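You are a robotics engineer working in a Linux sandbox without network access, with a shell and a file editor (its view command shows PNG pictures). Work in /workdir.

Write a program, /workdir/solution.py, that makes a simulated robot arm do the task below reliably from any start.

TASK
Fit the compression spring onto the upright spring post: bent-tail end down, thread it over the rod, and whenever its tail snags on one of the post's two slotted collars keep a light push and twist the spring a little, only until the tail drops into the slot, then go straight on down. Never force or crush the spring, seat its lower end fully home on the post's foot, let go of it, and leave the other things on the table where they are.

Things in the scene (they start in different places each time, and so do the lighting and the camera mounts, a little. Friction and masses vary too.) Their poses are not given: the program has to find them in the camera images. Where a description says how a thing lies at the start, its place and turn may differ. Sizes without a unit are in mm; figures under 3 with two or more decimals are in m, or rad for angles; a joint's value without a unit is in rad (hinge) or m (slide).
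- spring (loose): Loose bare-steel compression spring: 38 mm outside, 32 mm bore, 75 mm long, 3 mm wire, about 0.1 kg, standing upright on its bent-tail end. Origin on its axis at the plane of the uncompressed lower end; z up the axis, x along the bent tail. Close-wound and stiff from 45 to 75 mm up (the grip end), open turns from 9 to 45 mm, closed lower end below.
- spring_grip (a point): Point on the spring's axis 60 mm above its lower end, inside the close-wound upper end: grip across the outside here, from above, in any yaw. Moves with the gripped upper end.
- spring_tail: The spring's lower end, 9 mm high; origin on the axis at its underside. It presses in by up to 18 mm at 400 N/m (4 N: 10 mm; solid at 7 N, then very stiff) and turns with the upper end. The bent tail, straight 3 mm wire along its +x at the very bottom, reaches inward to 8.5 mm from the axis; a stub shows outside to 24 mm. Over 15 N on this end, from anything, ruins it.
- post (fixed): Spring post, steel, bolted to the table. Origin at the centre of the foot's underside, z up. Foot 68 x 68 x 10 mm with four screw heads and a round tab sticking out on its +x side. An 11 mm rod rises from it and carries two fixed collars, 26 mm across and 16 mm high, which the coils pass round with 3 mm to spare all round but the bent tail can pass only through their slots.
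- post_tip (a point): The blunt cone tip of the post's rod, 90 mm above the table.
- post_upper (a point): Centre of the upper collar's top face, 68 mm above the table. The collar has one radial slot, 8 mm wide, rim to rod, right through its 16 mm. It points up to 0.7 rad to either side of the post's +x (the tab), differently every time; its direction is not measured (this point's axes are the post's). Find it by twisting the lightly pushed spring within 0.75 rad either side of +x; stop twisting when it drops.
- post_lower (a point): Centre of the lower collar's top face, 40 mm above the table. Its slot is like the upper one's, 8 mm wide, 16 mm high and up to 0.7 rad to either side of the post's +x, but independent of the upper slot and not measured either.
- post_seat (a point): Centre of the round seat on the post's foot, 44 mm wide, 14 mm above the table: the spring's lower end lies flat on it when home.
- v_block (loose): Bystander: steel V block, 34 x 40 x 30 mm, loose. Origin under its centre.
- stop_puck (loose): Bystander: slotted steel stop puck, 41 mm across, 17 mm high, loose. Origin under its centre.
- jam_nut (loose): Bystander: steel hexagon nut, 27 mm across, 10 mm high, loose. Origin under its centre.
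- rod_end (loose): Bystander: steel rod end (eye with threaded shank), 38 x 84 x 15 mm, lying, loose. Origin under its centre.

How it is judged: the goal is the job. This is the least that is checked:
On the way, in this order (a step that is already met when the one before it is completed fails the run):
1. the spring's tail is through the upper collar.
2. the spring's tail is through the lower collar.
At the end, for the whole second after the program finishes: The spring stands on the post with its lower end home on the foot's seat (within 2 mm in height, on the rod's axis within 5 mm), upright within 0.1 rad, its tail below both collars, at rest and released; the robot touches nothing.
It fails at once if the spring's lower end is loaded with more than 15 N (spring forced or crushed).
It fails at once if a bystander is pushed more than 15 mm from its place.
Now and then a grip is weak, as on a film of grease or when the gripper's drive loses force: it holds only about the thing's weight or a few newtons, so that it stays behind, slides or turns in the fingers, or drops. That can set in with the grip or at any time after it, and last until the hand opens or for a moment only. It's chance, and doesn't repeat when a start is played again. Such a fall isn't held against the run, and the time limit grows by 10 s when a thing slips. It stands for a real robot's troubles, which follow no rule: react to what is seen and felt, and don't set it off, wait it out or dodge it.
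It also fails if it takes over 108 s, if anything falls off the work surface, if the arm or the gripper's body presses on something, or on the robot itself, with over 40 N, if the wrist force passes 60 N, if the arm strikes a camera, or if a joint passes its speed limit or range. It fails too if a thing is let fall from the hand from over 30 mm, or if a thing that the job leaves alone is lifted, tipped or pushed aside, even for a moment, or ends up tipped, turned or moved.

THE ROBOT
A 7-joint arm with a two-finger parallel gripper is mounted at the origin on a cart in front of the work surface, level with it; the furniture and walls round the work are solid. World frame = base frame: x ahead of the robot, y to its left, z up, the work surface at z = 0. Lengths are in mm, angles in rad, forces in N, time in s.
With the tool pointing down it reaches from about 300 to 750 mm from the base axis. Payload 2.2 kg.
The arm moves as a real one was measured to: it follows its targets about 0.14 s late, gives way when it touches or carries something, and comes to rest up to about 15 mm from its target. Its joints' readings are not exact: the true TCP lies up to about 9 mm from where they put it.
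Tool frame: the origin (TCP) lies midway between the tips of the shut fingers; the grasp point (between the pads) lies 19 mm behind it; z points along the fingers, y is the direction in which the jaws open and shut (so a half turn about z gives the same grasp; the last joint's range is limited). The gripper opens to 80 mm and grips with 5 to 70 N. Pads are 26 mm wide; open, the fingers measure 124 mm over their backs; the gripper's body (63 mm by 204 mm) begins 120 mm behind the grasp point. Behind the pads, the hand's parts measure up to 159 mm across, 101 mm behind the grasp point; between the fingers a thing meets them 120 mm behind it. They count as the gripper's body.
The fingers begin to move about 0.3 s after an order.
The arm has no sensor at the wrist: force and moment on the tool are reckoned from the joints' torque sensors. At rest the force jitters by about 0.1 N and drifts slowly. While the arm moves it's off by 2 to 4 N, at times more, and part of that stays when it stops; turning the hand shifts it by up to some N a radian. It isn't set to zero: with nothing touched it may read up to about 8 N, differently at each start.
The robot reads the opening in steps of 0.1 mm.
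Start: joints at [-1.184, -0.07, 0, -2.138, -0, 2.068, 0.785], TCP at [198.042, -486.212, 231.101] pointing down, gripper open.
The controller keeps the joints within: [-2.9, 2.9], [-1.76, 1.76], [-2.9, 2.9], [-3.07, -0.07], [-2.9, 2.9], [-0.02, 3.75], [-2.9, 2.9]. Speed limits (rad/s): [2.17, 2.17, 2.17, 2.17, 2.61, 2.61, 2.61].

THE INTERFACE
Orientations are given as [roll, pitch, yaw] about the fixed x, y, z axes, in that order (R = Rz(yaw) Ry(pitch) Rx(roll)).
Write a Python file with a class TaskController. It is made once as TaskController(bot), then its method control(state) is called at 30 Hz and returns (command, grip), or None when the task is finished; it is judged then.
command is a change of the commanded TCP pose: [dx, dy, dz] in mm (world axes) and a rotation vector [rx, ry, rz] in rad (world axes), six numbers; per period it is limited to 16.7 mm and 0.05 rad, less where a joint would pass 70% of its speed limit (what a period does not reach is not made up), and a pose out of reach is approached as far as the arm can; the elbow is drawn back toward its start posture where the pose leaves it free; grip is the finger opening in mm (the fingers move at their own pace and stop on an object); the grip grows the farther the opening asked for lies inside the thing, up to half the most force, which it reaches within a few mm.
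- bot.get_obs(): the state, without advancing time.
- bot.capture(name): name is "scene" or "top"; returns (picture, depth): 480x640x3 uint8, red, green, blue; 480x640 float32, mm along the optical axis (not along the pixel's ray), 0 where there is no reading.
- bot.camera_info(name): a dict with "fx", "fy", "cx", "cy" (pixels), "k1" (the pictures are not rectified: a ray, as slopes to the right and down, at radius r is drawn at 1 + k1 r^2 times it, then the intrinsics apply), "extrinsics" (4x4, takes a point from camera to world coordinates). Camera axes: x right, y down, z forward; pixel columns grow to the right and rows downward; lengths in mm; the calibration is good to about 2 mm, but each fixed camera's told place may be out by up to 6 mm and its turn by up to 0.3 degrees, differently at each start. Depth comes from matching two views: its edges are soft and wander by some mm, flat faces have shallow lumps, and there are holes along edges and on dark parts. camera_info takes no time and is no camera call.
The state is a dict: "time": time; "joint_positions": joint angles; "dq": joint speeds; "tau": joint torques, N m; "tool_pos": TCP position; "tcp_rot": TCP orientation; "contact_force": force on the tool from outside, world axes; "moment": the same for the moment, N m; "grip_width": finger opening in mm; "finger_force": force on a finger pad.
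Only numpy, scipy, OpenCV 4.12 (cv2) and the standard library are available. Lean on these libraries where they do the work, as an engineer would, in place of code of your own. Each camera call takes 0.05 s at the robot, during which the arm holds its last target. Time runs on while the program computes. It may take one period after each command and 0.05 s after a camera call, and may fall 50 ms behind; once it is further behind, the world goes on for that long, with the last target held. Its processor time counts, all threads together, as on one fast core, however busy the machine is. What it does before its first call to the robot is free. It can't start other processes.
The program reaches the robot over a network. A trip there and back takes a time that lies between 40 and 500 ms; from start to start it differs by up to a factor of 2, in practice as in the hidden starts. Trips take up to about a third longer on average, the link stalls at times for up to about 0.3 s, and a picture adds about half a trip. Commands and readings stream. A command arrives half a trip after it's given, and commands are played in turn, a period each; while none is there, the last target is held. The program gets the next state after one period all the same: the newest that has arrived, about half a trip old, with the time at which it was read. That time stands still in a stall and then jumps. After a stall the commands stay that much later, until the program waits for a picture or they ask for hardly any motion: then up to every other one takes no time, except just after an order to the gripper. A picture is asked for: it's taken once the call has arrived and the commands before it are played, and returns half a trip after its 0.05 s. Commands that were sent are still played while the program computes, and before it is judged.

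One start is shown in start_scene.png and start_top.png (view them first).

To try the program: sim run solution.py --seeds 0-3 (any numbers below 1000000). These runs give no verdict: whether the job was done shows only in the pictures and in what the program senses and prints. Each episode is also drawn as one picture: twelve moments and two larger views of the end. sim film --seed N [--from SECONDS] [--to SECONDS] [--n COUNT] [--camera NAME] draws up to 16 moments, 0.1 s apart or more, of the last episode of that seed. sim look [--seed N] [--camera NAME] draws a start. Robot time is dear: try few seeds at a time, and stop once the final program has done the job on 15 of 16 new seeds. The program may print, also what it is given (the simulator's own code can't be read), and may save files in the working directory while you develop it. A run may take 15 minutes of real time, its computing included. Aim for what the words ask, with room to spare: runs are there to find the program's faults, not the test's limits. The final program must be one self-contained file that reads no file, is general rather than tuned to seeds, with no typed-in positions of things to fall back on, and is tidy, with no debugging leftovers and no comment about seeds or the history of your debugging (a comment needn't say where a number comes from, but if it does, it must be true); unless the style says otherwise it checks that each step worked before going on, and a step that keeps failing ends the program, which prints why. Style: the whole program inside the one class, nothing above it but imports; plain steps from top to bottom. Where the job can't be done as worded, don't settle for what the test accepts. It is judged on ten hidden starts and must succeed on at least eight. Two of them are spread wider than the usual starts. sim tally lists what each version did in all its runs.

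View /workdir/start_scene.png

View /workdir/start_top.png

```bash
cd /workdir; ls -la; sim --help; sim run --help; sim film --help; sim look --help; nproc; python3 -V
```

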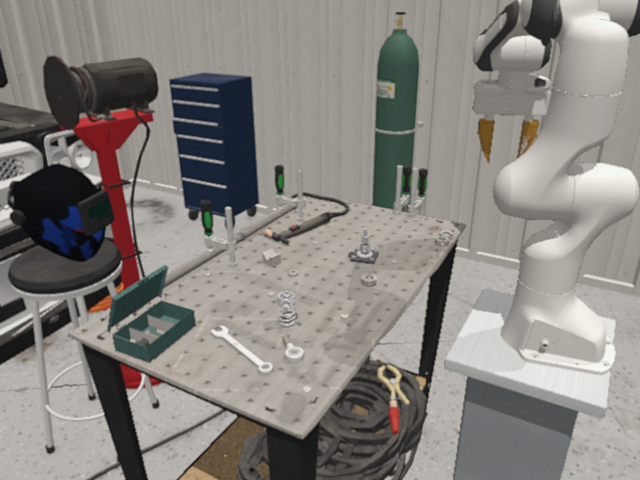

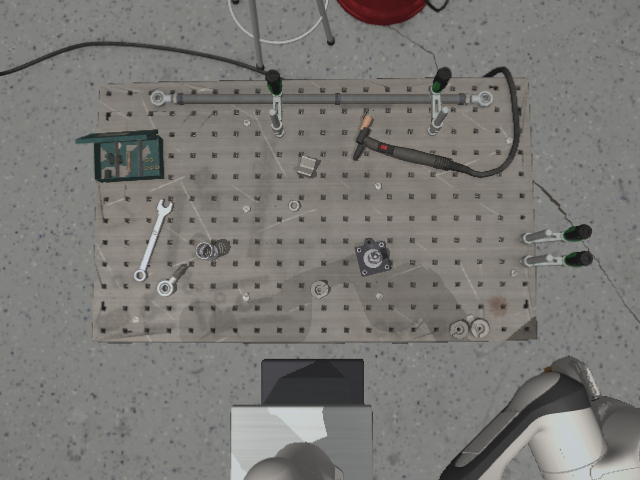

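```text
total 788
drwxr-xr-x  3 agent agent   4096 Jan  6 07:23 .
drwxr-xr-x 23 root  root    4096 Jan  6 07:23 ..
drwxr-xr-x  2 agent agent   4096 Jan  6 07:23 pics
-rw-r--r--  1 agent agent 397725 Jan  1  1970 start_scene.png
-rw-r--r--  1 agent agent 390080 Jan  1  1970 start_top.png
usage: sim [-h] {run,look,film,tally} ...

positional arguments:
  {run,look,film,tally}

options:
  -h, --help            show this help message and exit
usage: sim run [-h] [--seeds SEEDS] [--film] program

positional arguments:
  program

options:
  -h, --help     show this help message and exit
  --seeds SEEDS
  --film
usage: sim film [-h] [--seed SEED] [--from START] [--to STOP] [--n N]
                [--camera CAMERA]

options:
  -h, --help       show this help message and exit
  --seed SEED
  --from START
  --to STOP
  --n N
  --camera CAMERA
usage: sim look [-h] [--seed SEED] [--camera CAMERA]

options:
  -h, --help       show this help message and exit
  --seed SEED
  --camera CAMERA
4
Python 3.13.15
```

```bash
cd /workdir; mkdir -p d; cat > cap.py <<'E'
import numpy as np, pickle, time, os
class TaskController:
    def __init__(s, bot):
        s.bot=bot
        o=bot.get_obs(); print(o)
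        D={}
        for n in ("top","scene"):
            D[n+"_info"]=bot.camera_info(n); print(D[n+"_info"])
            D[n]=[]
            for k in range(4):
                D[n].append(bot.capture(n)); print(bot.get_obs()["time"])
        k=len([f for f in os.listdir("/workdir/d") if f.startswith("cap")])
        pickle.dump(D,open(f"/workdir/d/cap{k}_{os.getpid()}.pkl","wb"))
    def control(s,st):
        return None
E
sim run cap.py --seeds 0-3; ls d pics; sim tally; python3 -c "import matplotlib; print(matplotlib.__version__)"; pip list 2>/dev/null
```

```text
seed 0: ran (2.93 s)
  peaks (forces smoothed over 0.04 s; joint_speed as a share of its limit): {'wrist_N': 0.04, 'joint_speed': 0.0}
  printed:
    {'time': 0.0, 'joint_positions': array([-1.18400508e+00, -7.07039307e-02,  1.76571673e-05, -2.13827986e+00,
           -2.46069264e-07,  2.06785085e+00,  7.85009201e-01]), 'dq': array([-0.00267427, -0.0022653 , -0.00219418, -0.0005196 ,  0.00137074,
            0.00392819,  0.00034694]), 'tau': array([ -1.0398653 , -28.55691926,  -1.05436776,  23.49728261,
             0.2662959 ,   2.63700362,   0.04018587]), 'tool_pos': array([ 198.032334  , -486.17287349,  231.27725185]), 'tcp_rot': array([ 3.14159119e+00, -2.74915394e-04, -1.18399655e+00]), 'contact_force': array([ 1.58864783,  0.99788654, -1.54033831]), 'moment': array([ 0.15696869, -0.19741585,  0.03387663]), 'finger_force': 0.0, 'grip_width': 80.497}
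    {'fx': 613.8182132654008, 'fy': 613.8182132654008, 'cx': 317.5561389482538, 'cy': 238.3742756269428, 'k1': -0.019492031828126574, 'extrinsics': array([[ 2.67007851e-03, -9.95533874e-01,  9.43672403e-02,
             4.25384521e+02],
           [-9.99994935e-01, -2.82164419e-03, -1.47272912e-03,
            -3.51661867e+01],
           [ 1.73242250e-03, -9.43628300e-02, -9.95536365e-01,
             1.39042446e+03],
           [ 0.00000000e+00,  0.00000000e+00,  0.00000000e+00,
             1.00000000e+00]])}
    0.1583
    0.3583
    0.5583
    0.7667
    {'fx': 529.9698868443211, 'fy': 529.9698868443211, 'cx': 317.964677358101, 'cy': 235.52437911116814, 'k1': -0.01972473089109894, 'extrinsics': array([[-8.95309389e-01, -1.79191365e-01,  4.07813134e-01,
            -4.58654469e+01],
           [-4.44863811e-01,  4.06436321e-01, -7.98063723e-01,
             1.02890206e+03],
           [-2.27439421e-02, -8.95935250e-01, -4.43602008e-01,
             6.85011346e+02],
           [ 0.00000000e+00,  0.00000000e+00,  0.00000000e+00,
             1.00000000e+00]])}
    0.9667
    1.1667
    1.375
    1.575
seed 1: ran (3.47 s)
  peaks (forces smoothed over 0.04 s; joint_speed as a share of its limit): {'wrist_N': 0.04, 'joint_speed': 0.0}
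  printed:
    {'time': 0.0, 'joint_positions': array([-1.18399916e+00, -7.06985044e-02,  9.39974118e-06, -2.13828576e+00,
            1.42655374e-06,  2.06786651e+00,  7.84997498e-01]), 'dq': array([-0.00229397, -0.00129948,  0.0027675 ,  0.00173021,  0.00169719,
            0.00195417,  0.001092  ]), 'tau': array([  0.70915241, -28.10000749,   0.7060392 ,  22.40705738,
             0.64929013,   2.20172797,  -0.05257263]), 'tool_pos': array([ 198.0323201 , -486.17487355,  231.27304228]), 'tcp_rot': array([-3.14159206e+00, -2.79256772e-04, -1.18398796e+00]), 'contact_force': array([-0.41927989, -2.4168539 , -0.43673879]), 'moment': array([-0.02425785,  0.00702889, -0.0527425 ]), 'finger_force': 0.0, 'grip_width': 80.497}
    {'fx': 613.8182132654008, 'fy': 613.8182132654008, 'cx': 317.5561389482538, 'cy': 238.3742756269428, 'k1': -0.019492031828126574, 'extrinsics': array([[-1.92752326e-02, -9.97372773e-01,  6.98284836e-02,
             4.25160751e+02],
           [-9.99800595e-01,  1.88633442e-02, -6.55324465e-03,
            -4.58567812e+01],
           [ 5.21882907e-03, -6.99408747e-02, -9.97537487e-01,
             1.38594070e+03],
           [ 0.00000000e+00,  0.00000000e+00,  0.00000000e+00,
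             1.00000000e+00]])}
    0.1917
    0.475
    0.7333
    1.0083
    {'fx': 529.9698868443211, 'fy': 529.9698868443211, 'cx': 317.964677358101, 'cy': 235.52437911116814, 'k1': -0.01972473089109894, 'extrinsics': array([[-8.78952445e-01, -2.09836605e-01,  4.28265337e-01,
            -2.96943438e+01],
           [-4.76888462e-01,  3.95135272e-01, -7.85140441e-01,
             1.04728690e+03],
           [-4.47153516e-03, -8.94335908e-01, -4.47373769e-01,
             6.87680490e+02],
           [ 0.00000000e+00,  0.00000000e+00,  0.00000000e+00,
             1.00000000e+00]])}
    1.275
    1.5583
    1.825
    2.0917
seed 2: ran (2.89 s)
  peaks (forces smoothed over 0.04 s; joint_speed as a share of its limit): {'wrist_N': 0.04, 'joint_speed': 0.0}
  printed:
    {'time': 0.0, 'joint_positions': array([-1.18399119e+00, -7.06983017e-02,  1.32079190e-05, -2.13828042e+00,
           -5.01540330e-06,  2.06787126e+00,  7.85001444e-01]), 'dq': array([ 0.00154752, -0.00026186,  0.00151813, -0.00241554,  0.00137615,
            0.0006272 ,  0.00028811]), 'tau': array([ 1.08172913e-03, -2.85471431e+01, -4.31160508e-02,  2.34763186e+01,
            4.39961898e-01,  2.55511028e+00, -5.68693107e-02]), 'tool_pos': array([ 198.03803262, -486.17656452,  231.27583813]), 'tcp_rot': array([ 3.14158731e+00, -2.89145974e-04, -1.18397706e+00]), 'contact_force': array([-0.13715595,  0.28396227, -1.71189609]), 'moment': array([ 0.02777571, -0.12690931, -0.0263531 ]), 'finger_force': 0.0, 'grip_width': 80.497}
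    {'fx': 613.8182132654008, 'fy': 613.8182132654008, 'cx': 317.5561389482538, 'cy': 238.3742756269428, 'k1': -0.019492031828126574, 'extrinsics': array([[-2.93510416e-02, -9.95387886e-01,  9.13316611e-02,
             4.11432674e+02],
           [-9.99553726e-01,  2.97356594e-02,  2.85303175e-03,
            -5.33813468e+01],
           [-5.55568041e-03, -9.12071627e-02, -9.95816443e-01,
             1.41480968e+03],
           [ 0.00000000e+00,  0.00000000e+00,  0.00000000e+00,
             1.00000000e+00]])}
    0.15
    0.35
    0.55
    0.75
    {'fx': 529.9698868443211, 'fy': 529.9698868443211, 'cx': 317.964677358101, 'cy': 235.52437911116814, 'k1': -0.01972473089109894, 'extrinsics': array([[-8.82538375e-01, -2.13529123e-01,  4.18964593e-01,
            -5.05304032e+01],
           [-4.70234463e-01,  3.96272125e-01, -7.88573366e-01,
             1.02860209e+03],
           [ 2.35939013e-03, -8.92957847e-01, -4.50134109e-01,
             6.93603511e+02],
           [ 0.00000000e+00,  0.00000000e+00,  0.00000000e+00,
             1.00000000e+00]])}
    0.95
    1.15
    1.35
    1.5417
seed 3: ran (3.38 s)
  peaks (forces smoothed over 0.04 s; joint_speed as a share of its limit): {'wrist_N': 0.04, 'joint_speed': 0.0}
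  printed:
    {'time': 0.0, 'joint_positions': array([-1.18399693e+00, -7.06993671e-02,  7.29401256e-06, -2.13828109e+00,
            9.39565474e-06,  2.06786339e+00,  7.85003311e-01]), 'dq': array([ 1.90030600e-04,  2.51401427e-04, -5.53602426e-04, -1.81003089e-03,
            1.16198560e-04, -1.60222376e-03, -5.10349210e-05]), 'tau': array([ -0.6806672 , -26.5509765 ,  -0.75337747,  21.76093559,
             0.46859467,   2.25522146,   0.05334486]), 'tool_pos': array([ 198.03452204, -486.17515065,  231.27539126]), 'tcp_rot': array([-3.14158491e+00, -2.81668300e-04, -1.18399744e+00]), 'contact_force': array([0.91657483, 0.9668243 , 1.98121716]), 'moment': array([-0.01938336, -0.07703366,  0.03923581]), 'finger_force': 0.0, 'grip_width': 80.497}
    {'fx': 613.8182132654008, 'fy': 613.8182132654008, 'cx': 317.5561389482538, 'cy': 238.3742756269428, 'k1': -0.019492031828126574, 'extrinsics': array([[-1.24898389e-02, -9.96914953e-01,  7.74892229e-02,
             4.26682984e+02],
           [-9.99915709e-01,  1.27270716e-02,  2.56838233e-03,
            -5.38074683e+01],
           [-3.54666965e-03, -7.74506125e-02, -9.96989881e-01,
             1.40972658e+03],
           [ 0.00000000e+00,  0.00000000e+00,  0.00000000e+00,
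             1.00000000e+00]])}
    0.1917
    0.45
    0.7083
    0.9667
    {'fx': 529.9698868443211, 'fy': 529.9698868443211, 'cx': 317.964677358101, 'cy': 235.52437911116814, 'k1': -0.01972473089109894, 'extrinsics': array([[-8.77409840e-01, -2.28359338e-01,  4.21905186e-01,
            -4.09774217e+01],
           [-4.79316623e-01,  3.80273943e-01, -7.90978699e-01,
             1.04027823e+03],
           [ 2.01878237e-02, -8.96238663e-01, -4.43112527e-01,
             6.97867516e+02],
           [ 0.00000000e+00,  0.00000000e+00,  0.00000000e+00,
             1.00000000e+00]])}
    1.225
    1.4833
    1.75
    2.0083
4 run
d:
cap0_874.pkl
cap1_873.pkl
cap2_870.pkl
cap3_871.pkl

pics:
version 1, cap.py: 4 runs, on seeds 0-3; peak wrist force 0 N, highest fall 0 mm, largest shift of a thing to be left alone 0 mm
The program as it stands hasn't run.
Traceback (most recent call last):
  File "<string>", line 1, in <module>
    import matplotlib; print(matplotlib.__version__)
    ^^^^^^^^^^^^^^^^^
ModuleNotFoundError: No module named 'matplotlib'
```

```bash
cd /workdir; cat > v.py <<'E'
import numpy as np, pickle, cv2, glob
def load(k): return pickle.load(open(glob.glob(f"/workdir/d/cap{k}_*")[0],"rb"))
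def rays(I):
    u,v=np.meshgrid(np.arange(640),np.arange(480))
    xd=(u-I['cx'])/I['fx']; yd=(v-I['cy'])/I['fy']; x,y=xd,yd
    for _ in range(5):
        s=1+I['k1']*(x*x+y*y); x,y=xd/s,yd/s
    return np.dstack([x,y,np.ones_like(x)])
def cloud(I,d):
    E=I['extrinsics']; return (rays(I)*d[...,None])@E[:3,:3].T+E[:3,3]
def proj(I,P):
    E=I['extrinsics']; c=(np.asarray(P,float)-E[:3,3])@E[:3,:3]; x=c[...,:2]/c[...,2:]; x=x*(1+I['k1']*(x*x).sum(-1,keepdims=True))
    return x*[I['fx'],I['fy']]+[I['cx'],I['cy']]
def hm(I,d,lo=-10,hi=100):
    z=cloud(I,d)[...,2]; im=cv2.applyColorMap(np.clip((z-lo)/(hi-lo)*255,0,255).astype(np.uint8),cv2.COLORMAP_TURBO); im[d==0]=0; return im
E
python3 -c "
from v import *
rows=[]
for k in range(4):
    D=load(k); im,d=D['top'][0]
    rows.append(np.hstack([im[60:360,70:570,::-1],hm(D['top_info'],d)[60:360,70:570]]))
cv2.imwrite('pics/a.png',cv2.resize(np.vstack(rows),None,fx=1.5,fy=1.5))
D=load(0)
print(np.std([x[0].astype(float) for x in D['top']],axis=0).mean(), np.median(np.std([x[1].astype(float) for x in D['top']],axis=0)[100:300,100:500]))
rows=[]
for k in range(4):
    D=load(k); im,d=D['scene'][0]
    rows.append(np.hstack([im[160:440,70:500,::-1],hm(D['scene_info'],d)[160:440,70:500]]))
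cv2.imwrite('pics/b.png',cv2.resize(np.vstack(rows),None,fx=1.7,fy=1.7))
"
```

View /workdir/pics/a.png

View /workdir/pics/b.png

```text
0.3294764914842248 2.813926230428825
```

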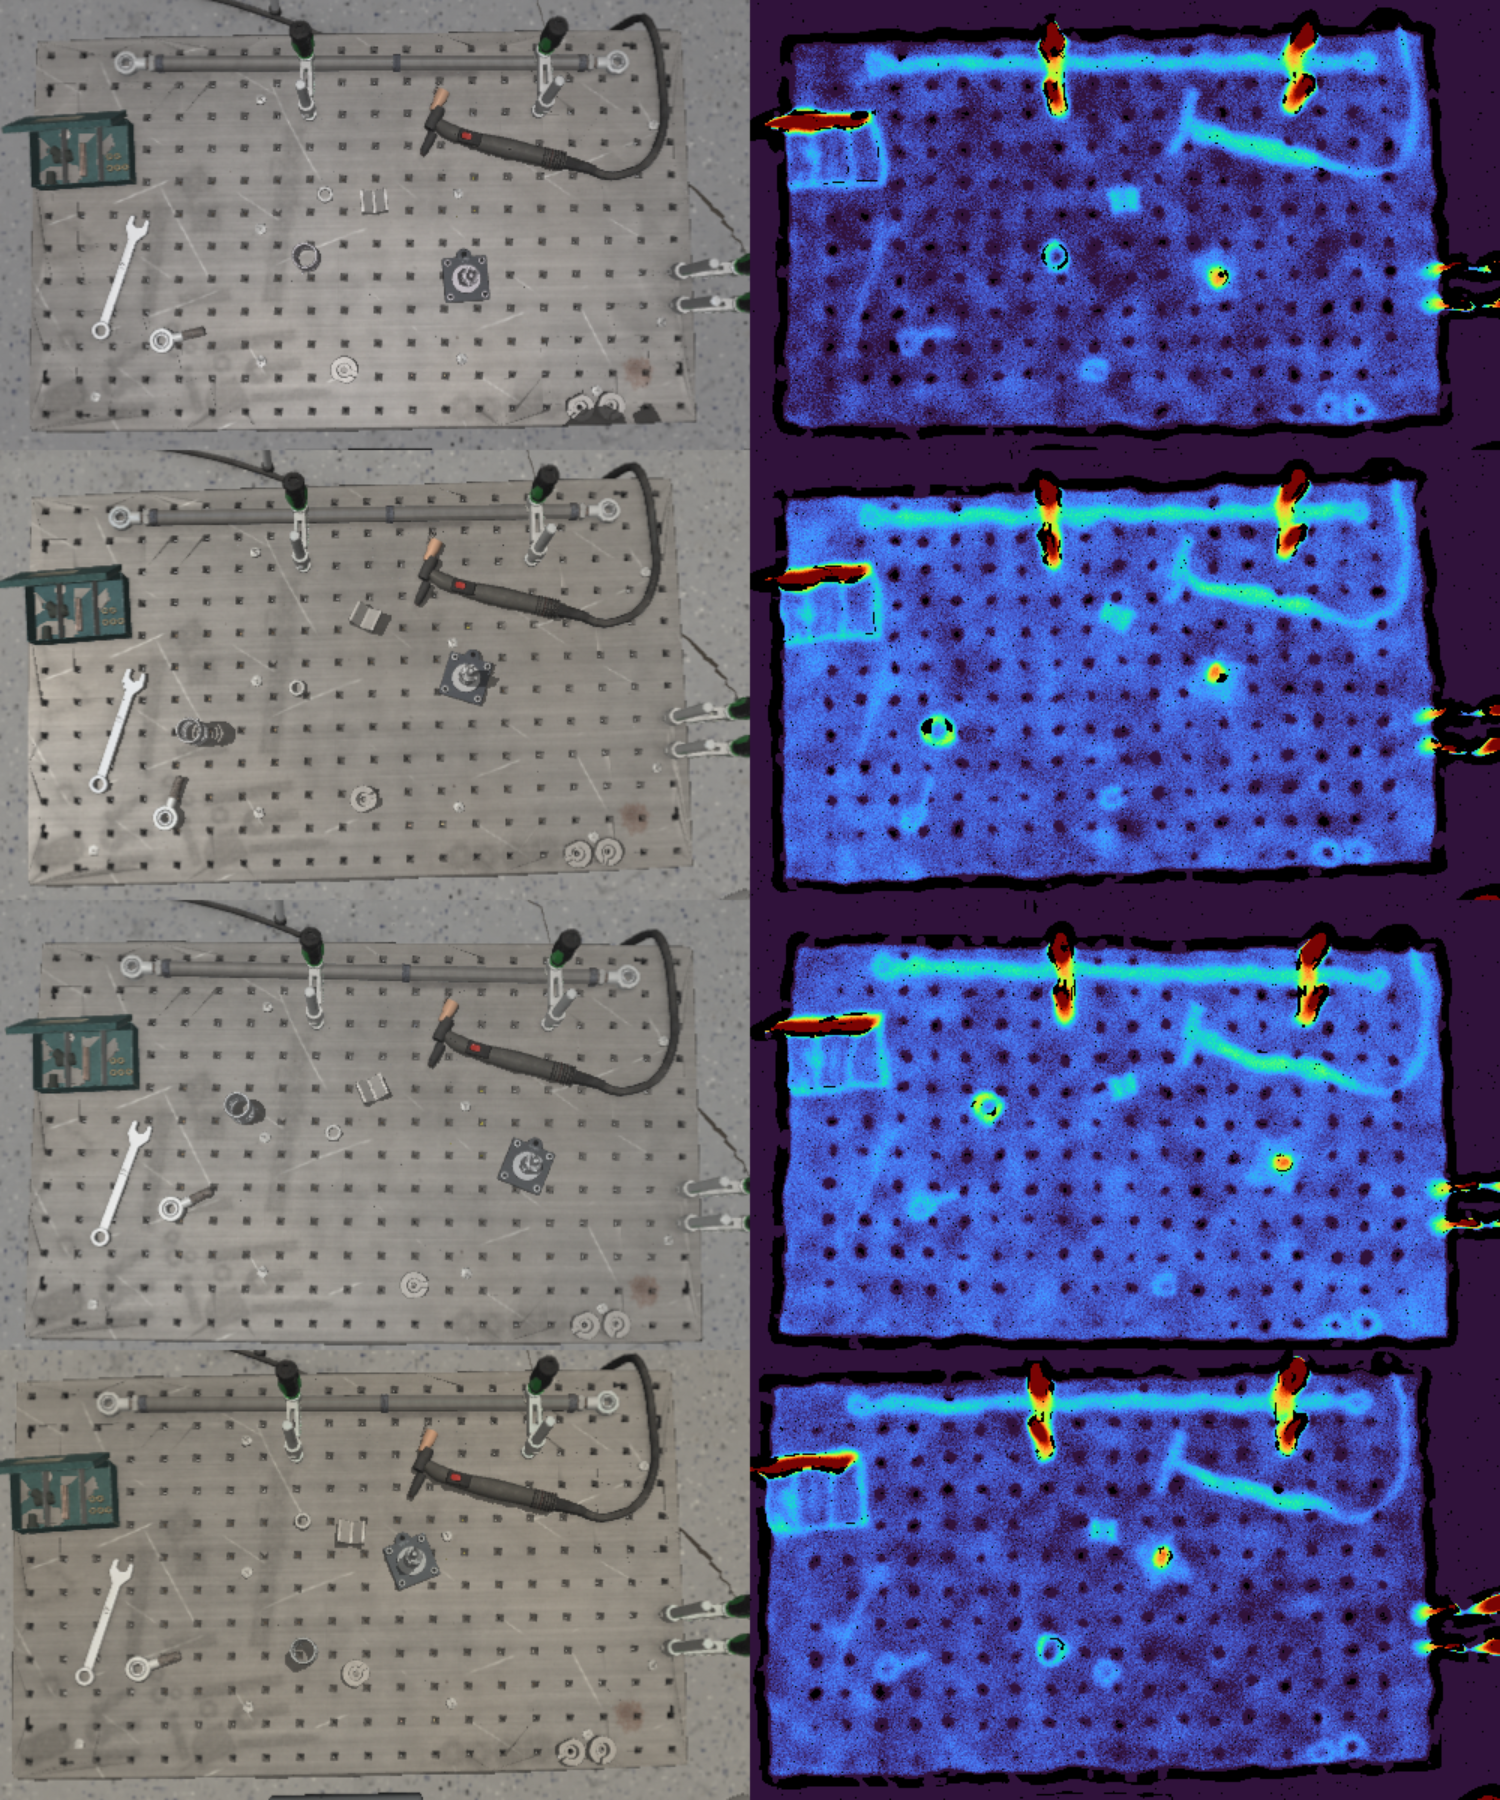

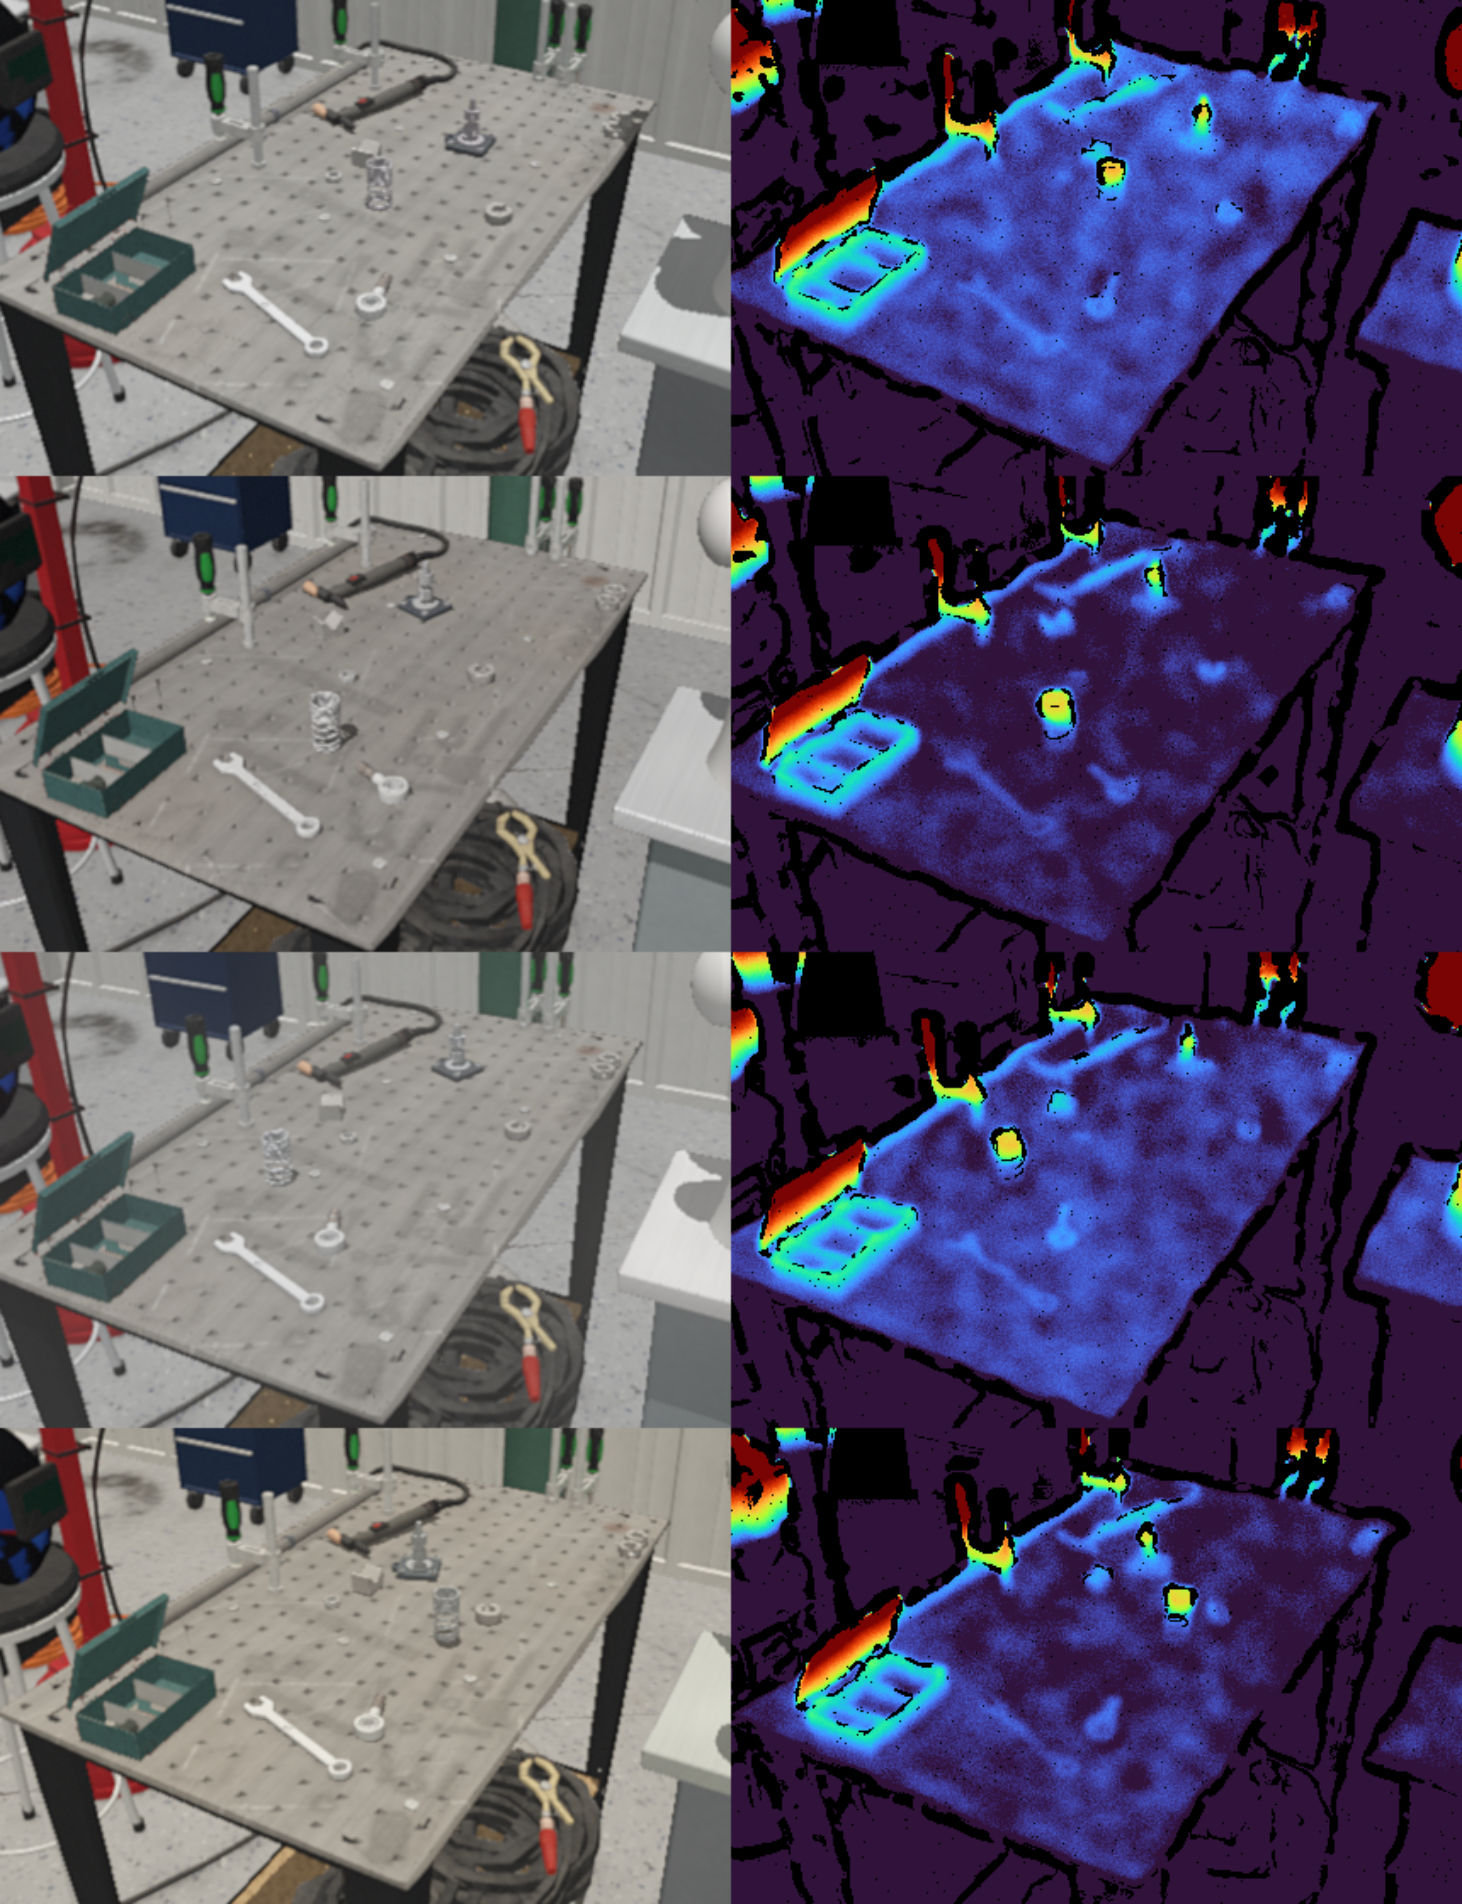

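```bash
cd /workdir; cat > z.py <<'E'
from v import *
sp={0:(274,231),1:(196,247),2:(228,198),3:(271,262)}
po={0:(380,245),1:(380,210),2:(421,236),3:(343,200)}
rows=[]
for k in range(4):
    D=load(k); r=[]
    for (u,v) in (sp[k],po[k]):
        im=np.mean([x[0] for x in D['top']],0).astype(np.uint8)
        r.append(cv2.resize(im[v-24:v+24,u-24:u+24,::-1],None,fx=9,fy=9,interpolation=cv2.INTER_CUBIC))
    for (u,v) in (sp[k],po[k]):
        I=D['top_info']; P=cloud(I,np.full((480,640),I['extrinsics'][2,3]-40))[v,u]; P[2]=40; print(k,P)
        u,v=proj(D['scene_info'],P).astype(int)
        im=np.mean([x[0] for x in D['scene']],0).astype(np.uint8)
        r.append(cv2.resize(im[v-27:v+27,u-27:u+27,::-1],None,fx=8,fy=8,interpolation=cv2.INTER_CUBIC))
    rows.append(np.hstack(r))
cv2.imwrite('pics/a.png',np.vstack(rows))
E
python3 z.py; sim look --seed 0; sim look --seed 0 --camera foo; sim film --seed 0; ls pics
```

View /workdir/pics/a.png

```text
0 [550.44258488  46.69758521  40.        ]
0 [ 516.33870575 -189.46055524   40.        ]
1 [525.74820167 223.46141607  40.        ]
1 [ 596.16435811 -191.18050607   40.        ]
2 [640.76653051 160.2203413   40.        ]
2 [ 558.63140219 -264.84596206   40.        ]
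3 [469.43760538  48.37961154  40.        ]
3 [ 602.00299362 -112.05112326   40.        ]
picture: /workdir/pics/look_1.png
picture: /workdir/pics/part_0_0.png
a.png
b.png
look_1.png
part_0_0.png
refused: cameras: scene, top
```

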